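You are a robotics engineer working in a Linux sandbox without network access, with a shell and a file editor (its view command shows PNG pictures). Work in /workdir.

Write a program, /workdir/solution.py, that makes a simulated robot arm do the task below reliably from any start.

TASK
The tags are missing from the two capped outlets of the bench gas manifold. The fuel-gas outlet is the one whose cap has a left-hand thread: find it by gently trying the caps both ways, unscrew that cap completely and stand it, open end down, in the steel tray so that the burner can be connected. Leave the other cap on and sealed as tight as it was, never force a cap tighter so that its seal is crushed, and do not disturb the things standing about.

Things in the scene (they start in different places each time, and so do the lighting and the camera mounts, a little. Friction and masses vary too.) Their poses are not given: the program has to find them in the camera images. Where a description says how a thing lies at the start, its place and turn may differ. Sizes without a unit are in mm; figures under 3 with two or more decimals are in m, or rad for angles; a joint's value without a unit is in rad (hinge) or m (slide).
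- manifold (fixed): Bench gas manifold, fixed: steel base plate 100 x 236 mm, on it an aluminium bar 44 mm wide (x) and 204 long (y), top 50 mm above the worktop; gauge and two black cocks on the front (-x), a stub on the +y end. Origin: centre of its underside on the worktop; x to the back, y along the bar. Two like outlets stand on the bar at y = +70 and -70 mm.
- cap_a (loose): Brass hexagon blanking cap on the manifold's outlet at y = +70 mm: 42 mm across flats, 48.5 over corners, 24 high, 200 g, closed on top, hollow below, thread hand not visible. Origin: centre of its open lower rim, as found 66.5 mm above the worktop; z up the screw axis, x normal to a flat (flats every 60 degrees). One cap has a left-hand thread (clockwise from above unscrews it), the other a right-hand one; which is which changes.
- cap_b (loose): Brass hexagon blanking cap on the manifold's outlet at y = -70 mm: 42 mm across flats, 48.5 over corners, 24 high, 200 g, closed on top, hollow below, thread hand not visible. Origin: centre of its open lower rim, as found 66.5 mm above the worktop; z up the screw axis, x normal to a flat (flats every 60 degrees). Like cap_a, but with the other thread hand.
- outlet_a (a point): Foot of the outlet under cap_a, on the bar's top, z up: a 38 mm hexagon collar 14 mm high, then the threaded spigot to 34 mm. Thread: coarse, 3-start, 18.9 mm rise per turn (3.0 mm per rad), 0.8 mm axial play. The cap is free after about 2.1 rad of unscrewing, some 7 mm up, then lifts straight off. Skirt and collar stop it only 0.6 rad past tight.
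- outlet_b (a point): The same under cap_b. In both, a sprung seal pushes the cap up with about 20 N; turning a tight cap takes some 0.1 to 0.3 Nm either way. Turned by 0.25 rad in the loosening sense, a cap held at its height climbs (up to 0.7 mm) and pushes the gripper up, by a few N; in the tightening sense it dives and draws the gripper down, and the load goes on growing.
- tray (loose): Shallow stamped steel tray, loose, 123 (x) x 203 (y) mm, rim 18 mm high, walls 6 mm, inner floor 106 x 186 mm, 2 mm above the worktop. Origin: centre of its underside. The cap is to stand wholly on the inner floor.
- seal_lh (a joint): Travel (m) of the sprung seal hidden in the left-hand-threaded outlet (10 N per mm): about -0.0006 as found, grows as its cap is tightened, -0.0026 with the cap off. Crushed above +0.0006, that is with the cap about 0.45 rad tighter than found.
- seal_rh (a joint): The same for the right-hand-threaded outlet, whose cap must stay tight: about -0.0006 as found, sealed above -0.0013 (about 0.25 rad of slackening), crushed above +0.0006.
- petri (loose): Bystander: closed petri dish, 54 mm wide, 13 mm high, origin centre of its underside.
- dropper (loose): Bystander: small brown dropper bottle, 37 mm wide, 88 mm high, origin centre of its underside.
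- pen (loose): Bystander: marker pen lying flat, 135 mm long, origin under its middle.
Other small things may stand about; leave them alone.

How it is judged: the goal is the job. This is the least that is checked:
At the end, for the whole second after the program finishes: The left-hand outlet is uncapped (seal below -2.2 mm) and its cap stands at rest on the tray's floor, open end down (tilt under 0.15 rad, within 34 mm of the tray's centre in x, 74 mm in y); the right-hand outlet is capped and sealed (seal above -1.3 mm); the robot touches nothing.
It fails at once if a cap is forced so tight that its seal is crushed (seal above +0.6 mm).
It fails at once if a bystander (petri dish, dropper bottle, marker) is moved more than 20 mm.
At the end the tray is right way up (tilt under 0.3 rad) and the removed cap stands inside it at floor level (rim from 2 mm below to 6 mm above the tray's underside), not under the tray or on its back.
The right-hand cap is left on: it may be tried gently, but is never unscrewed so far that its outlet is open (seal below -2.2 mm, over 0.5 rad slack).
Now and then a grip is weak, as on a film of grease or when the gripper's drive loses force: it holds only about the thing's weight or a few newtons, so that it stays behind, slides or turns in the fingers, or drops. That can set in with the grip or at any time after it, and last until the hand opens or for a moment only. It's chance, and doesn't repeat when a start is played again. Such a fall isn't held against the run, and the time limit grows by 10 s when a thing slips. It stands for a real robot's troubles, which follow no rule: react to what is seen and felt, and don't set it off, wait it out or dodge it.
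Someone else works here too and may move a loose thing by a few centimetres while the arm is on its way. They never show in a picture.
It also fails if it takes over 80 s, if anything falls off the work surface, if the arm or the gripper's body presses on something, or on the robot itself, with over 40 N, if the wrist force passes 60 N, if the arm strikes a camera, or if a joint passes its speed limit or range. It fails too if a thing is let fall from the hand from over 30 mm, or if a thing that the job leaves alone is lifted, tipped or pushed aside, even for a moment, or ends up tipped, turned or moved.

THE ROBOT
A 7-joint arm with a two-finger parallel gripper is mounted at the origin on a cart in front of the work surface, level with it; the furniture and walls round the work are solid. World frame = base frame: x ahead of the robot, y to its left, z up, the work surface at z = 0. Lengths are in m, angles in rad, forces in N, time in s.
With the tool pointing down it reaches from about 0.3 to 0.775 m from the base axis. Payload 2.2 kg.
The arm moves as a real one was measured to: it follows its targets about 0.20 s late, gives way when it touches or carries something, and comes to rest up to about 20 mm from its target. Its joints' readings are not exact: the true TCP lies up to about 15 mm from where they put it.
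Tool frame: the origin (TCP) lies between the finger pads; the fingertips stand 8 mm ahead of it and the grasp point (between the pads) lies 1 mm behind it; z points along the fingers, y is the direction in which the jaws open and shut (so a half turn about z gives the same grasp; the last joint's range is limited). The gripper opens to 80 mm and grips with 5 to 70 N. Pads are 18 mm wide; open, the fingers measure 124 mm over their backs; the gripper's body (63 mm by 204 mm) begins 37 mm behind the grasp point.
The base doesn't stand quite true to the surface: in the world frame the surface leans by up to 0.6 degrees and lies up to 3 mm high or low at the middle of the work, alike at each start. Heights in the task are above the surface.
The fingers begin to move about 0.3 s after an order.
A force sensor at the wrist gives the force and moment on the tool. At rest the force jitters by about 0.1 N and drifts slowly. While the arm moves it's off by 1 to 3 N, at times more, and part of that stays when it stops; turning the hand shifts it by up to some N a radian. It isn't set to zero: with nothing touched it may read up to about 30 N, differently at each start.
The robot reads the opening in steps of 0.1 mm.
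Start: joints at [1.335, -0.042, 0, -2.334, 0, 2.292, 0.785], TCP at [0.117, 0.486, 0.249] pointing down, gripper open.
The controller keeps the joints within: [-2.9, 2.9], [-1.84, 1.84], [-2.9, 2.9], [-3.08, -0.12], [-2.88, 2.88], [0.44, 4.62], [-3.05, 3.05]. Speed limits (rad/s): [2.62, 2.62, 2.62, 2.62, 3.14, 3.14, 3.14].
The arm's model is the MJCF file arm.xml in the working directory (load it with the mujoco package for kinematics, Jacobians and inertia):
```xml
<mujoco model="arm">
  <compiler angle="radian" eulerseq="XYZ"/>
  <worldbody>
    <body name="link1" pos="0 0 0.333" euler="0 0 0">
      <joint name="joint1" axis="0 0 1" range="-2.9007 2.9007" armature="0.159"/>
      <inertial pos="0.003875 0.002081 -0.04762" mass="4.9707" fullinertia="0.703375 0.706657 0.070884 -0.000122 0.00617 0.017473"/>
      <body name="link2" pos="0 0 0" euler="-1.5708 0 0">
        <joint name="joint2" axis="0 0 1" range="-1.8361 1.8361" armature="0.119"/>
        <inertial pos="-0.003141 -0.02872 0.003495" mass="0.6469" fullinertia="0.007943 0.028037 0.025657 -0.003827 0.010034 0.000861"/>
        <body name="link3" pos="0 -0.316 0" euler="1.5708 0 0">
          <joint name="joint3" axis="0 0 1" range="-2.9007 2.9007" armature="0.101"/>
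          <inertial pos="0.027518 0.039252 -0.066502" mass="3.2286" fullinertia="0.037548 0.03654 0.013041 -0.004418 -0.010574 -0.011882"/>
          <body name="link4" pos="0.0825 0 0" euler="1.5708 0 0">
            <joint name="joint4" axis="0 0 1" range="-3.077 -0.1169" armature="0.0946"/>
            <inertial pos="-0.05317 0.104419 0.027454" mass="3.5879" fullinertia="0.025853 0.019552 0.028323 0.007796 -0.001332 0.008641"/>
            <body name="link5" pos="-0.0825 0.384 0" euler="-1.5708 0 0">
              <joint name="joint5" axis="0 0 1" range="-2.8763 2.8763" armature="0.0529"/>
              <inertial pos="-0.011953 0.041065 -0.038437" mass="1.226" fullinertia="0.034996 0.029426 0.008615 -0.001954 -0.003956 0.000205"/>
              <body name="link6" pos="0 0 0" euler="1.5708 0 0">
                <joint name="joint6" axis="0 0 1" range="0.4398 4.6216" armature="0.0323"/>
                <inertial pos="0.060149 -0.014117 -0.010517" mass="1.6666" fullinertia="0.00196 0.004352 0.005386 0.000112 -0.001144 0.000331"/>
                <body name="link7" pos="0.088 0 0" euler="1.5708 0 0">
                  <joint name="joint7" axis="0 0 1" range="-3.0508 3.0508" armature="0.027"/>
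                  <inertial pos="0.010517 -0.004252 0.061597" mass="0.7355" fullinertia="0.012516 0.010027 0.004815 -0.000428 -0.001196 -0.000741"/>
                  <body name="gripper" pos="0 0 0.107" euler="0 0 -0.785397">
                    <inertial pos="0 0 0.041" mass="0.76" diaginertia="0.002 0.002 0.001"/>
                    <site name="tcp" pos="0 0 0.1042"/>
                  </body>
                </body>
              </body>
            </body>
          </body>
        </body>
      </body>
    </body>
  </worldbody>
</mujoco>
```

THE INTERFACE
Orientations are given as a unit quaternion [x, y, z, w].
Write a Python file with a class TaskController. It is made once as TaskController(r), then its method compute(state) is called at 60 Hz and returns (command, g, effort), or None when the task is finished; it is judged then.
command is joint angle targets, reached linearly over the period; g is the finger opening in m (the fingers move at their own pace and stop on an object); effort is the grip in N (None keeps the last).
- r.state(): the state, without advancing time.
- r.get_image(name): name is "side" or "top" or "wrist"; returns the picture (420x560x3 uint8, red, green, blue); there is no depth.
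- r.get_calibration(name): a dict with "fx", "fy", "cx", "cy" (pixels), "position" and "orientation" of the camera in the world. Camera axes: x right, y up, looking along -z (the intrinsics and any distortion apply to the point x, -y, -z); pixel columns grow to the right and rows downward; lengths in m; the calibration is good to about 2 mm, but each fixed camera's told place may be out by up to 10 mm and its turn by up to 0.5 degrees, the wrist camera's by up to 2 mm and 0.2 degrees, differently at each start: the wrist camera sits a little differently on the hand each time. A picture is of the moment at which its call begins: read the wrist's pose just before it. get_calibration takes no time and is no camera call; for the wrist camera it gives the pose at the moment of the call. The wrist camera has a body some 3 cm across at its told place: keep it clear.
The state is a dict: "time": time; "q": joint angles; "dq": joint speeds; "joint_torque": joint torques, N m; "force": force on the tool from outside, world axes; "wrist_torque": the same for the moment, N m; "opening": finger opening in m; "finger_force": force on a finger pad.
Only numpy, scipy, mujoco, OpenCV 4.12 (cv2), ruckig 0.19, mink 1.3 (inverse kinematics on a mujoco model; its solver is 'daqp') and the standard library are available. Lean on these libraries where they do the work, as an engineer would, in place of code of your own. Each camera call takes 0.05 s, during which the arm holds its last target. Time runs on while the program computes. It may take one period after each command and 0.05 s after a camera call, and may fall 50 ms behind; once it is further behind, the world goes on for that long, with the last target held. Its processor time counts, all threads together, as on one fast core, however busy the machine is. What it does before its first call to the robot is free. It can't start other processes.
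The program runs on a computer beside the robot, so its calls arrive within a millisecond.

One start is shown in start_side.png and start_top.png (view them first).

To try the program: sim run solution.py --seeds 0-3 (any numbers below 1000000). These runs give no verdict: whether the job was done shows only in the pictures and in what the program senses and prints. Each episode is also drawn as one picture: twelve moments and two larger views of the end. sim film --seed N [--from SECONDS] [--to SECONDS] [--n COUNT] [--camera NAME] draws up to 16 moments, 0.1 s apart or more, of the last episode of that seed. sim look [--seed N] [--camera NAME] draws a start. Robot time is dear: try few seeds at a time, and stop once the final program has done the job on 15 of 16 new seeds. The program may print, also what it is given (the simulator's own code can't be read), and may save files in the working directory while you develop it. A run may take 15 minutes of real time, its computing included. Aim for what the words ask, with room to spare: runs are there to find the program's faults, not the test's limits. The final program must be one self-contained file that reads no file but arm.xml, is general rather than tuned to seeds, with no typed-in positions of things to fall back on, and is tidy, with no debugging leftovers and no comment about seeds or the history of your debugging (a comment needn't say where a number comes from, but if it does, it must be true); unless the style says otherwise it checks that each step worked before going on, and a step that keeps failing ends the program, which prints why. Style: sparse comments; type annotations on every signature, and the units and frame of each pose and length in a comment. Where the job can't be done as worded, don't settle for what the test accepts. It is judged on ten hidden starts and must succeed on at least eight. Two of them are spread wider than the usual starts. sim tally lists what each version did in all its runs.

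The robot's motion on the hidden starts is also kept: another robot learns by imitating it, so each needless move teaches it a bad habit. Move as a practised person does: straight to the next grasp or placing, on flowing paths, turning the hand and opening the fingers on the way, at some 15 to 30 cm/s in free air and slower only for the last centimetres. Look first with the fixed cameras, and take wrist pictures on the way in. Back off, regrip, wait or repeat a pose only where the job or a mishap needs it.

```bash
cd /workdir; ls -la; sim --help; nproc; python -V
```

View /workdir/start_side.png

View /workdir/start_top.png

```text
total 596
drwxr-xr-x  3 agent agent   4096 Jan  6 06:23 .
drwxr-xr-x 23 root  root    4096 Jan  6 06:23 ..
-rw-r--r--  1 agent agent   2539 Jan  1  1970 arm.xml
drwxr-xr-x  2 agent agent   4096 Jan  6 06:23 pics
-rw-r--r--  1 agent agent 341814 Jan  1  1970 start_side.png
-rw-r--r--  1 agent agent 249391 Jan  1  1970 start_top.png
usage: sim [-h] {run,look,film,tally} ...

positional arguments:
  {run,look,film,tally}

options:
  -h, --help            show this help message and exit
4
Python 3.13.15
```

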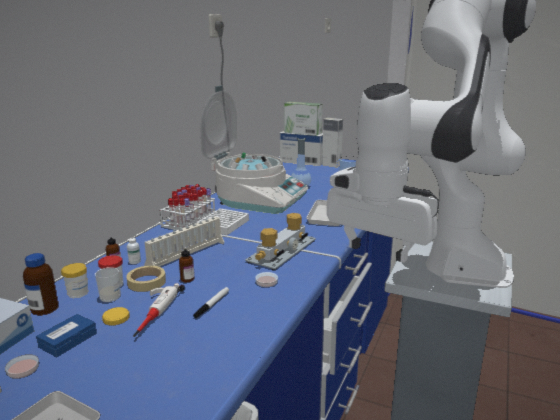

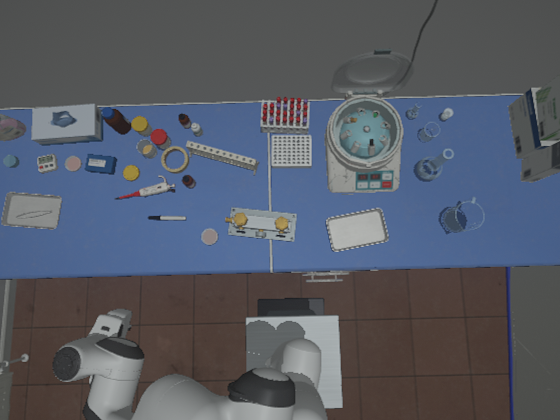

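```bash
cd /workdir; for c in run look film tally; do sim $c --help; done; ls pics; cat arm.xml | head -5; python -c "import matplotlib; print(matplotlib.__version__)"; pip list 2>/dev/null
```

```text
usage: sim run [-h] [--seeds SEEDS] [--film] program

positional arguments:
  program

options:
  -h, --help     show this help message and exit
  --seeds SEEDS
  --film
usage: sim look [-h] [--seed SEED] [--camera CAMERA]

options:
  -h, --help       show this help message and exit
  --seed SEED
  --camera CAMERA
usage: sim film [-h] [--seed SEED] [--from START] [--to STOP] [--n N]
                [--camera CAMERA]

options:
  -h, --help       show this help message and exit
  --seed SEED
  --from START
  --to STOP
  --n N
  --camera CAMERA
usage: sim tally [-h] [program]

positional arguments:
  program

options:
  -h, --help  show this help message and exit
<mujoco model="arm">
  <compiler angle="radian" eulerseq="XYZ"/>
  <worldbody>
    <body name="link1" pos="0 0 0.333" euler="0 0 0">
      <joint name="joint1" axis="0 0 1" range="-2.9007 2.9007" armature="0.159"/>
Traceback (most recent call last):
  File "<string>", line 1, in <module>
    import matplotlib; print(matplotlib.__version__)
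    ^^^^^^^^^^^^^^^^^
ModuleNotFoundError: No module named 'matplotlib'
```

```bash
cd /workdir; mkdir -p data; cat > grab.py <<'E'
import numpy as np, cv2, pickle, glob, time
class TaskController:
    def __init__(s, r):
        s.r=r
        d={'state':r.state()}
        for n in ('top','side','wrist'):
            d[n+'_cal']=r.get_calibration(n); d[n]=r.get_image(n)
        k=len(glob.glob('/workdir/data/g*.pkl'))
        pickle.dump(d,open(f'/workdir/data/g{k:03d}.pkl','wb'))
        print(k,{a:b for a,b in d.items() if a not in('top','side','wrist')})
    def compute(s, st): return None
E
time sim run grab.py --seeds 0-1; sim look --seed 1; ls pics data
```

```text
seed 0: ran (1.45 s)
  peaks (forces smoothed over 0.04 s; joint_speed as a share of its limit): {'wrist_N': 0.04, 'joint_speed': 0.0}
  printed:
    0 {'state': {'time': 0.0, 'q': array([ 1.33489827e+00, -3.73844330e-02,  1.03438906e-04, -2.33821711e+00,
           -8.34603327e-08,  2.29199390e+00,  7.85403425e-01]), 'dq': array([-1.49040756e-03, -8.69152123e-04, -1.29650384e-03,  4.13900022e-05,
            9.35664261e-04,  2.77771734e-03,  1.63631620e-05]), 'joint_torque': array([-2.86588909e-02, -2.79363850e+01,  1.76181672e-02,  2.15811479e+01,
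            4.51103024e-01,  2.58074441e+00,  5.24178335e-02]), 'force': array([  7.22525702,  14.17371127, -23.75925869]), 'wrist_torque': array([ 0.37420815, -0.46677241, -0.16692251]), 'finger_force': 0.0, 'opening': 0.08051799999999999}, 'top_cal': {'fx': 395.62372605242354, 'fy': 395.62372605242354, 'cx': 282.9456981249378, 'cy': 210.22948703065543, 'position': array([0.311192  , 0.02583597, 1.37849757]), 'orientation': array([-0.05751341,  0.05493599,  0.70504887, -0.70468457])}, 'side_cal': {'fx': 486.36413601064027, 'fy': 486.36413601064027, 'cx': 280.3280410928466, 'cy': 209.47212385043943, 'position': array([-0.0882342 ,  1.28934331,  0.59160712]), 'orientation': array([-0.12650144,  0.55769697,  0.80314934, -0.16710058])}, 'wrist_cal': {'fx': 419.6537035365985, 'fy': 419.6537035365985, 'cx': 281.827591947462, 'cy': 205.0654248573112, 'position': array([0.12196406, 0.56748266, 0.32953292]), 'orientation': array([-0.19316412,  0.02250257, -0.11506079,  0.97413668])}}
seed 1: ran (1.45 s)
  peaks (forces smoothed over 0.04 s; joint_speed as a share of its limit): {'wrist_N': 0.04, 'joint_speed': 0.0}
  printed:
    1 {'state': {'time': 0.0, 'q': array([ 1.33490040e+00, -3.73824795e-02,  1.00466233e-04, -2.33821923e+00,
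            5.18683949e-07,  2.29199954e+00,  7.85399212e-01]), 'dq': array([-0.0012654 , -0.00029771,  0.00163916,  0.00137252,  0.00112881,
            0.00160975,  0.00045719]), 'joint_torque': array([-1.99027657e-02, -2.78712311e+01,  4.89400160e-02,  2.16587063e+01,
            5.09141280e-01,  2.60576806e+00,  5.13976989e-02]), 'force': array([  2.18992692, -13.30775142,  -6.1211296 ]), 'wrist_torque': array([-0.15678413,  0.0299239 , -0.14036783]), 'finger_force': 0.0, 'opening': 0.08051799999999999}, 'top_cal': {'fx': 395.62372605242354, 'fy': 395.62372605242354, 'cx': 282.9456981249378, 'cy': 210.22948703065543, 'position': array([0.30603926, 0.01669768, 1.37077522]), 'orientation': array([-0.04865992,  0.04669482,  0.71226548, -0.69866279])}, 'side_cal': {'fx': 486.36413601064027, 'fy': 486.36413601064027, 'cx': 280.3280410928466, 'cy': 209.47212385043943, 'position': array([-0.07059622,  1.29378847,  0.61535688]), 'orientation': array([-0.11784217,  0.55279566,  0.80864758, -0.16315413])}, 'wrist_cal': {'fx': 419.6537035365985, 'fy': 419.6537035365985, 'cx': 281.827591947462, 'cy': 205.0654248573112, 'position': array([0.12196541, 0.5674817 , 0.32952965]), 'orientation': array([-0.19316412,  0.02250257, -0.11506079,  0.97413668])}}
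2 run
picture: /workdir/pics/look_1.png
data:
g000.pkl
g001.pkl

pics:
look_1.png

real	0m7.164s
user	0m0.023s
sys	0m0.008s
```

```bash
cd /workdir; sim run grab.py --seeds 2-19 | grep -v "^ " ; cat > mont.py <<'E'
import pickle,glob,cv2,numpy as np
fs=sorted(glob.glob('data/g*.pkl'))
D=[pickle.load(open(f,'rb')) for f in fs]
ims=[cv2.resize(d['top'][120:300,130:430],None,fx=1.6,fy=1.6,interpolation=cv2.INTER_CUBIC) for d in D]
M=np.vstack([np.hstack(ims[i:i+4]) for i in range(0,20,4)])
cv2.imwrite('pics/m.png',M[...,::-1])
for d in D: print(d['top_cal']['position'].round(3),d['side_cal']['position'].round(3),d['wrist_cal']['position'].round(4))
E
python mont.py
```

View /workdir/pics/m.png

View /workdir/pics/look_1.png

```text
seed 2: ran (1.45 s)
seed 3: ran (1.45 s)
seed 4: ran (1.45 s)
seed 5: ran (1.45 s)
seed 6: ran (1.45 s)
seed 7: ran (1.45 s)
seed 8: ran (1.45 s)
seed 9: ran (1.45 s)
seed 10: ran (1.45 s)
seed 11: ran (1.45 s)
seed 12: ran (1.45 s)
seed 13: ran (1.45 s)
seed 14: ran (1.45 s)
seed 15: ran (1.45 s)
seed 16: ran (1.45 s)
seed 17: ran (1.45 s)
seed 18: ran (1.45 s)
seed 19: ran (1.45 s)
18 run
[0.311 0.026 1.378] [-0.088  1.289  0.592] [0.122  0.5675 0.3295]
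[0.306 0.017 1.371] [-0.071  1.294  0.615] [0.122  0.5675 0.3295]
[0.311 0.007 1.398] [-0.089  1.291  0.608] [0.122  0.5675 0.3295]
[0.296 0.007 1.404] [-0.064  1.291  0.611] [0.122  0.5675 0.3295]
[0.285 0.014 1.397] [-0.062  1.283  0.603] [0.122  0.5675 0.3295]
[0.309 0.014 1.366] [-0.082  1.294  0.616] [0.122  0.5675 0.3295]
[ 0.291 -0.004  1.4  ] [-0.087  1.288  0.619] [0.122  0.5675 0.3295]
[0.306 0.024 1.369] [-0.087  1.273  0.588] [0.122  0.5675 0.3295]
[0.283 0.018 1.393] [-0.061  1.295  0.612] [0.122  0.5675 0.3295]
[0.285 0.011 1.397] [-0.07   1.271  0.597] [0.122  0.5675 0.3295]
[0.298 0.008 1.402] [-0.074  1.313  0.594] [0.122  0.5675 0.3295]
[0.283 0.012 1.37 ] [-0.082  1.286  0.601] [0.122  0.5675 0.3295]
[0.287 0.006 1.401] [-0.067  1.28   0.615] [0.122  0.5675 0.3295]
[3.080e-01 1.000e-03 1.381e+00] [-0.061  1.272  0.6  ] [0.122  0.5675 0.3295]
[0.284 0.013 1.371] [-0.056  1.304  0.597] [0.122  0.5675 0.3295]
[0.303 0.023 1.367] [-0.081  1.27   0.614] [0.122  0.5675 0.3295]
[ 0.29  -0.002  1.371] [-0.056  1.275  0.61 ] [0.122  0.5675 0.3295]
[0.279 0.009 1.402] [-0.055  1.279  0.613] [0.122  0.5675 0.3295]
[2.800e-01 1.000e-03 1.391e+00] [-0.085  1.289  0.627] [0.122  0.5675 0.3295]
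[0.292 0.007 1.397] [-0.079  1.305  0.597] [0.122  0.5675 0.3295]
```

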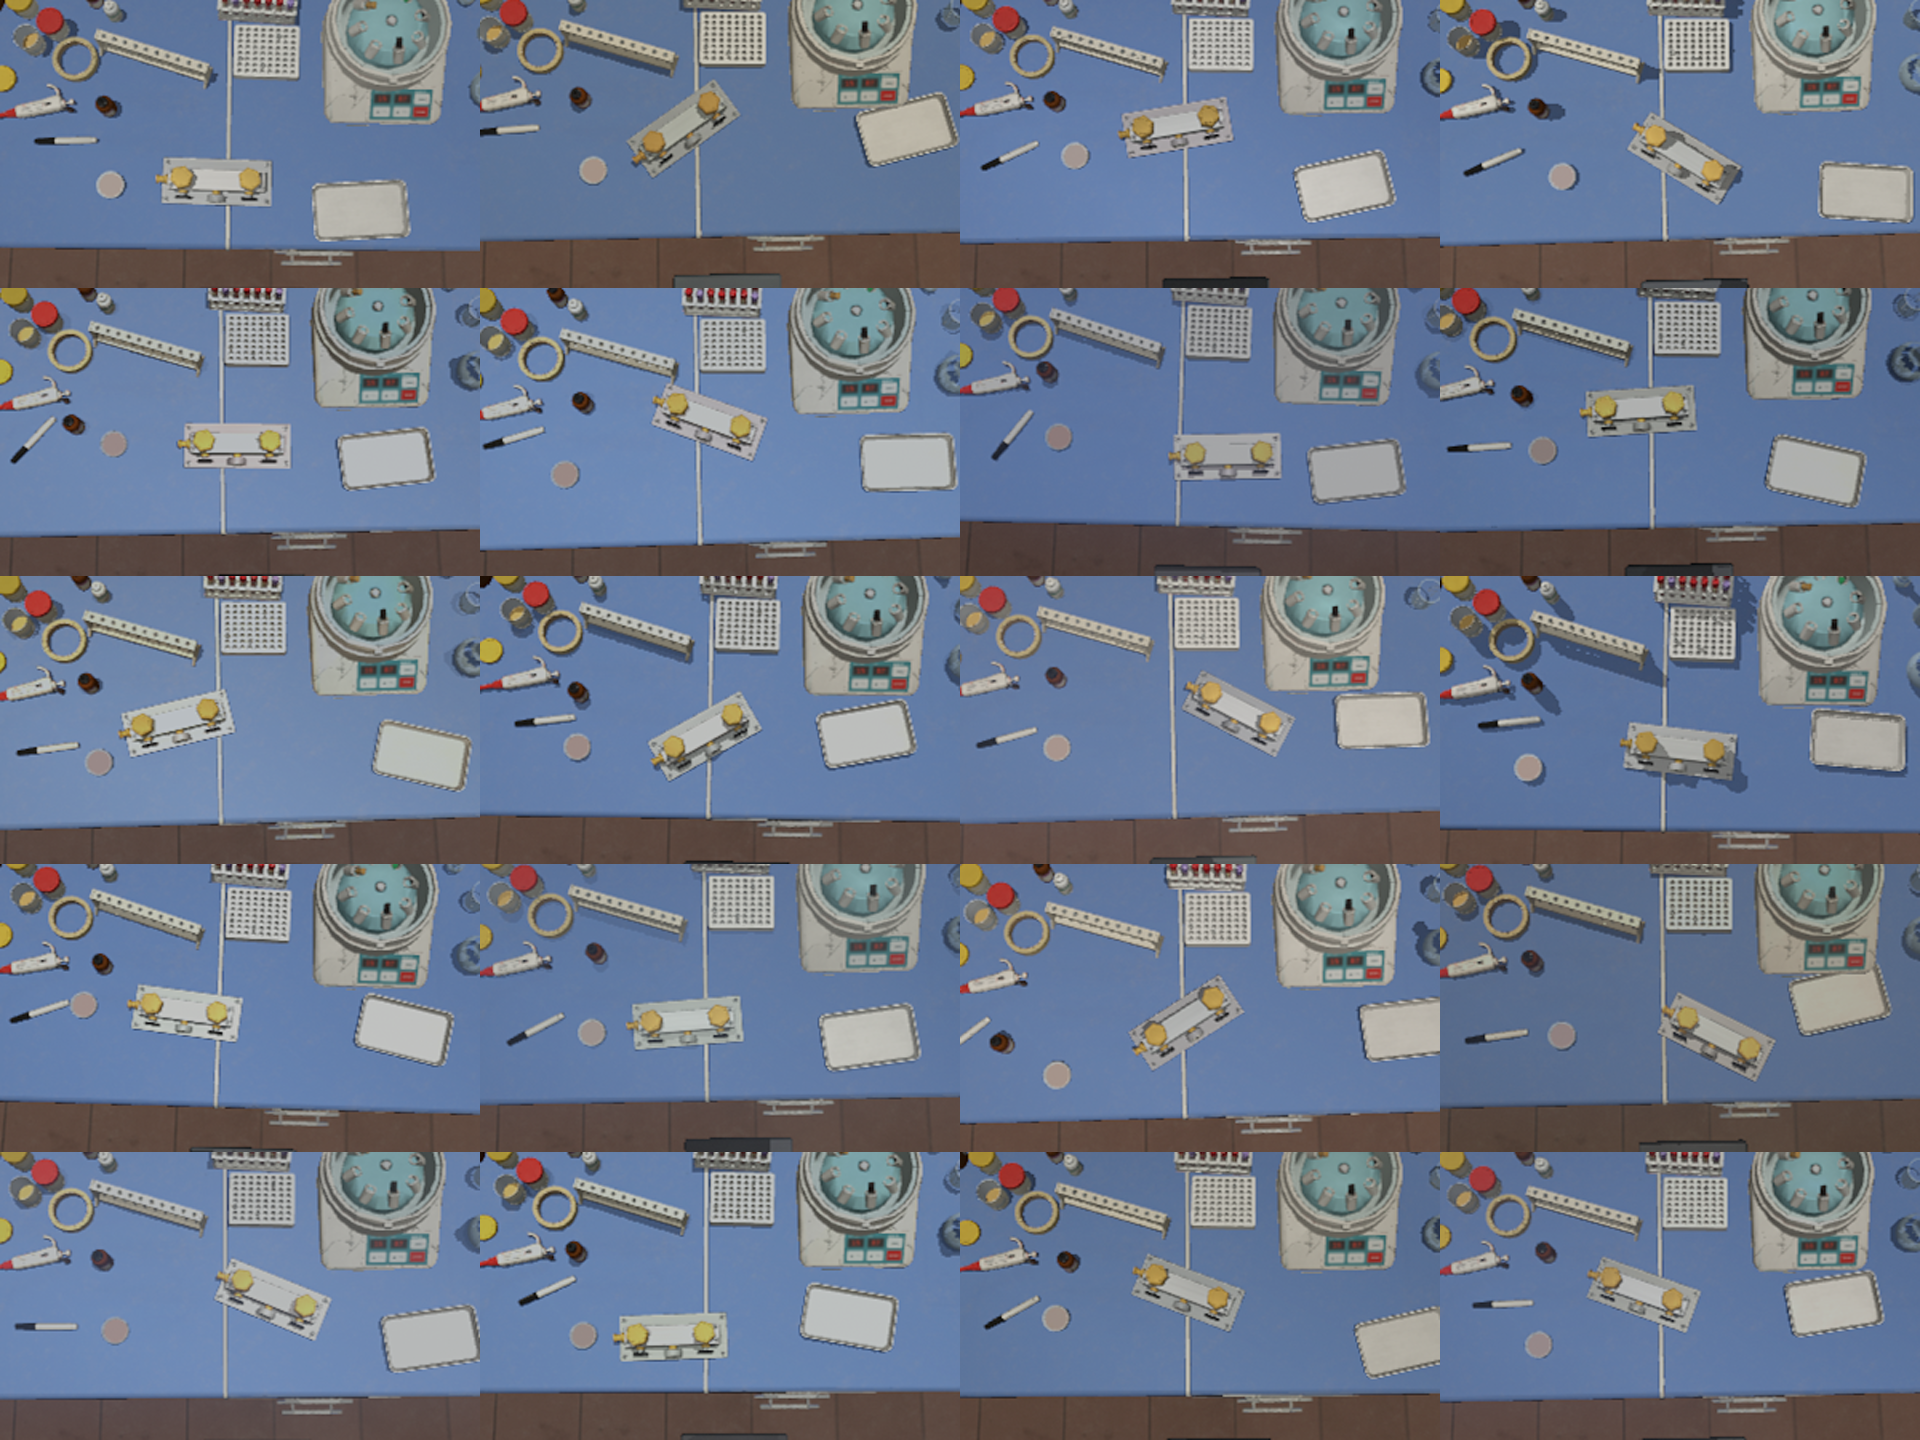

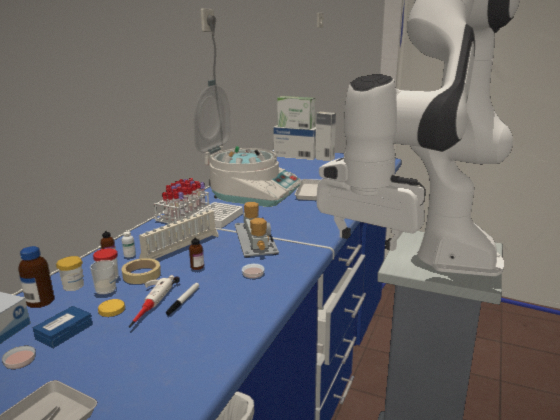

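```bash
cd /workdir; cat > geo.py <<'E'
import pickle,glob,cv2,numpy as np,mujoco
from scipy.spatial.transform import Rotation as Ro
np.set_printoptions(precision=4,suppress=True)
D=[pickle.load(open(f,'rb')) for f in sorted(glob.glob('data/g*.pkl'))]
m=mujoco.MjModel.from_xml_path('arm.xml');d=mujoco.MjData(m)
for x in D[:3]:
    d.qpos[:]=x['state']['q'];mujoco.mj_kinematics(m,d)
    p=d.site_xpos[0];R=d.site_xmat[0].reshape(3,3)
    print(p,'\n',R)
    c=x['wrist_cal'];print(R.T@(c['position']-p),'\n',R.T@Ro.from_quat(c['orientation']).as_matrix())
def rect(x,n,z,x0=.25,x1=.95,y0=-.65,y1=.55,s=.001):
    c=x[n+'_cal'];X,Y=np.meshgrid(np.arange(x1,x0,-s),np.arange(y1,y0,-s),indexing='ij')
    P=(np.stack([X,Y,0*X+z],-1)-c['position'])@Ro.from_quat(c['orientation']).as_matrix()
    u=c['cx']+c['fx']*P[...,0]/-P[...,2];v=c['cy']+c['fy']*P[...,1]/P[...,2]
    return cv2.remap(x[n],u.astype('f4'),v.astype('f4'),cv2.INTER_CUBIC)
cv2.imwrite('pics/m.png',np.vstack([rect(D[10],'top',0),np.hstack([cv2.resize(D[10]['side'][100:310,150:380],(700,640),interpolation=cv2.INTER_CUBIC),cv2.resize(D[10]['wrist'],(501,640))])[:,:rect(D[10],'top',0).shape[1]]])[...,::-1])
E
python geo.py
```

View /workdir/pics/m.png

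```text
[0.1163 0.4841 0.2453] 
 [[ 0.2336  0.9723 -0.0021]
 [ 0.9723 -0.2336 -0.0086]
 [-0.0088 -0.     -1.    ]]
[ 0.0816 -0.014  -0.085 ] 
 [[ 0.0008  0.9277  0.3733]
 [ 1.     -0.0005 -0.0009]
 [-0.0006  0.3733 -0.9277]]
[0.1163 0.4841 0.2453] 
 [[ 0.2336  0.9723 -0.0021]
 [ 0.9723 -0.2336 -0.0086]
 [-0.0088 -0.     -1.    ]]
[ 0.0816 -0.014  -0.085 ] 
 [[ 0.0008  0.9277  0.3733]
 [ 1.     -0.0005 -0.0009]
 [-0.0006  0.3733 -0.9277]]
[0.1163 0.4841 0.2453] 
 [[ 0.2336  0.9723 -0.0021]
 [ 0.9723 -0.2336 -0.0086]
 [-0.0088 -0.     -1.    ]]
[ 0.0816 -0.014  -0.085 ] 
 [[ 0.0008  0.9277  0.3733]
 [ 1.     -0.0005 -0.0009]
 [-0.0006  0.3733 -0.9277]]
```

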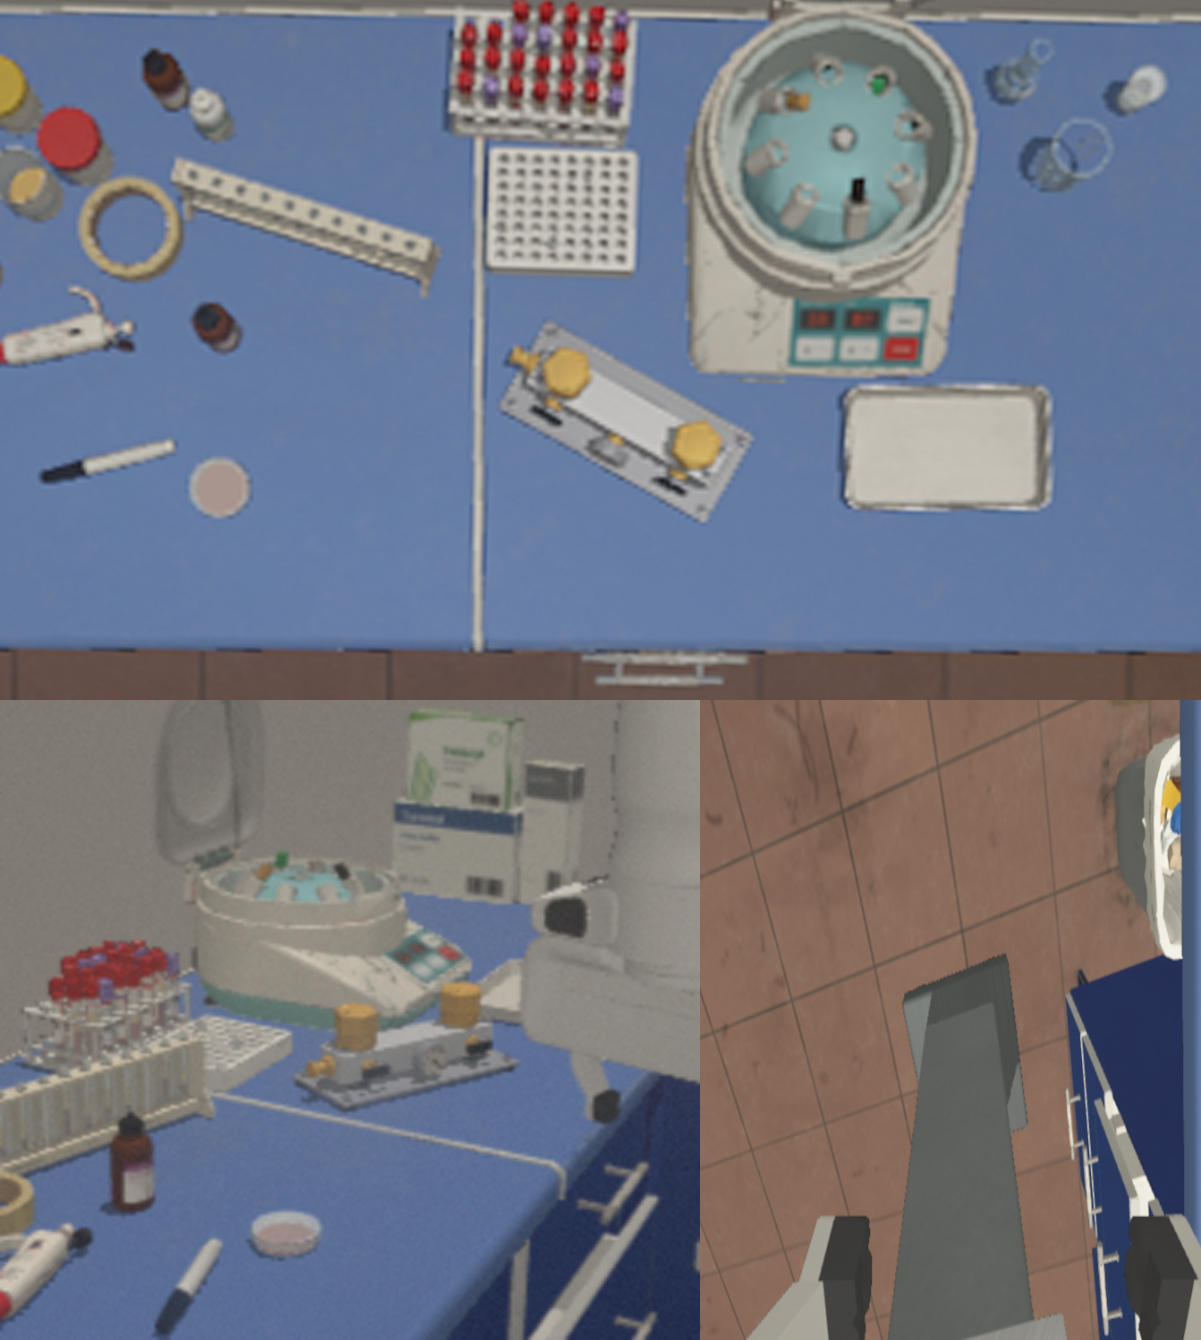

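```bash
cd /workdir; cat > base.py <<'E'
import numpy as np, cv2, mujoco, mink, pickle, glob
from ruckig import Ruckig, InputParameter, OutputParameter, Result
from scipy.spatial.transform import Rotation
DT=1/60
class View:
    def __init__(s,img,cal):
        s.img=img; s.pos=np.array(cal['position']); s.rot=Rotation.from_quat(cal['orientation']).as_matrix()*[1,-1,-1]
        s.f=np.array([cal['fx'],cal['fy']]); s.c=np.array([cal['cx'],cal['cy']])
    def project(s,p):
        q=(p-s.pos)@s.rot
        return q[...,:2]/q[...,2:]*s.f+s.c
    def plan(s,lo,hi,z,step):
        X,Y=np.meshgrid(np.arange(lo[0],hi[0],step),np.arange(lo[1],hi[1],step))
        uv=s.project(np.stack([X,Y,0*X+z],-1)).astype('f4')
        return cv2.remap(s.img,uv,None,cv2.INTER_LINEAR)
def brass(img):
    h=cv2.cvtColor(img,cv2.COLOR_RGB2HSV)
    return cv2.inRange(h,(12,90,50),(34,255,255))
def find_caps(v):
    lo=np.array([.25,-.6]);st=.002
    im=v.plan(lo,(.8,.6),.0905,st); b=brass(im).astype('f4')/255
    r=np.hypot(*np.mgrid[-17:18,-17:18])*st
    k=(r<.021)/(r<.021).sum()-((r>.028)&(r<.034))/((r>.028)&(r<.034)).sum()
    sc=cv2.filter2D(b,-1,k.astype('f4'))
    pk=np.argwhere((sc==cv2.dilate(sc,np.ones((15,15))))&(sc>.4))
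    best=None
    for i in pk:
        for j in pk:
            d=np.linalg.norm(i-j)*st
            if i[0]>j[0] and abs(d-.14)<.012:
                s=sc[tuple(i)]+sc[tuple(j)]
                if best is None or s>best[0]: best=(s,lo+i[::-1]*st,lo+j[::-1]*st)
    return best
def down(yaw):
    c,s=np.cos(yaw),np.sin(yaw)
    return np.array([[c,s,0],[s,-c,0],[0,0,-1.]])
class Arm:
    def __init__(s,q):
        s.m=mujoco.MjModel.from_xml_path('arm.xml'); s.d=mujoco.MjData(s.m)
        s.cfg=mink.Configuration(s.m); s.cfg.update(q)
        s.task=mink.FrameTask('tcp','site',1.,.5); 
        s.post=mink.PostureTask(s.m,[0,0,.05,0,0,0,0]); s.post.set_target(np.zeros(7))
    def fk(s,q):
        s.d.qpos[:]=q; mujoco.mj_kinematics(s.m,s.d)
        return s.d.site_xpos[0].copy(), s.d.site_xmat[0].reshape(3,3).copy()
    def ik(s,p,R):
        s.task.set_target(mink.SE3.from_rotation_and_translation(mink.SO3.from_matrix(R),np.array(p)))
        for _ in range(2):
            s.cfg.integrate_inplace(mink.solve_ik(s.cfg,[s.task,s.post],1.,'daqp',1e-6,limits=[]),1.)
        return s.cfg.q.copy()
E
cat > exp1_body.py <<'E'
class TaskController:
    def __init__(s,r):
        s.r=r; s.st=r.state(); s.arm=Arm(s.st['q']); s.log=[]; s.pics=[]
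        p,R=s.arm.fk(s.st['q']); s.otg=Ruckig(4,DT); s.i=InputParameter(4); s.o=OutputParameter(4)
        s.i.current_position=[*p,np.arctan2(R[1,0],R[0,0])]; s.g=.08; s.eff=30; s.gen=s.run(); s.tag=''
    def compute(s,st):
        s.st=st
        try: q=next(s.gen)
        except StopIteration:
            k=len(glob.glob('/workdir/data/e*.pkl')); pickle.dump((s.log,s.pics),open(f'/workdir/data/e{k:03d}.pkl','wb')); print(k); return None
        s.log.append(dict(st,cmd=q,ref=np.array(s.i.current_position),tag=s.tag))
        return q,s.g,s.eff
    def snap(s,n='wrist'):
        c=s.r.get_calibration(n); st=s.r.state(); im=s.r.get_image(n); s.pics.append((n,im,c,st)); return View(im,c)
    def move(s,t,v=.25,w=1.,wait=0):
        s.i.target_position=list(t); s.i.max_velocity=[v,v,v,w]; s.i.max_acceleration=[.8,.8,.8,4]; s.i.max_jerk=[5,5,5,25]
        while True:
            res=s.otg.update(s.i,s.o); s.o.pass_to_input(s.i); x=s.i.current_position
            q=s.arm.ik(x[:3],down(x[3])); yield q
            if res!=Result.Working: break
        for _ in range(int(wait*60)): yield q
    def run(s):
        _,a,b=find_caps(s.snap('top')); s.snap('side')
        yield from s.move([*a,.22,1.2],wait=1.); s.snap()
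        yield from s.move([*a,.17,1.2],wait=1.); s.snap()
        yield from s.move([*a,.135,1.2],wait=1.); s.snap(); s.snap('side'); s.snap('top')
        yield from s.move([*b,.135,1.2],wait=1.); s.snap()
        for k in range(1,6): yield from s.move([b[0]+.002*k,b[1],.135,1.2],wait=.5)
        for k in range(1,6): yield from s.move([b[0]+.01,b[1],.135+.002*k,1.2],wait=.5)
        yield from s.move([*b,.145,1.4],w=.4,wait=.7)
        yield from s.move([*b,.145,1.0],w=.4,wait=.7)
        yield from s.move([*b,.145,1.2],w=.4,wait=.7)
        yield from s.move([*b,.145,-1.2],w=1.2,wait=.7); s.snap()
        yield from s.move([.48,-.3,.2,0],wait=.7); s.snap()
        yield from s.move([.55,-.3,.25,0],wait=.7); s.snap()
E
cat base.py exp1_body.py > exp1.py; sim run exp1.py --seeds 10
```

```text
seed 10: ran (29.98 s)
  peaks (forces smoothed over 0.04 s; joint_speed as a share of its limit): {'wrist_N': 1.72, 'joint_speed': 0.39}
  printed:
    0
seed 10 drawn, picture: /workdir/pics/film_21_10.png
1 run
```

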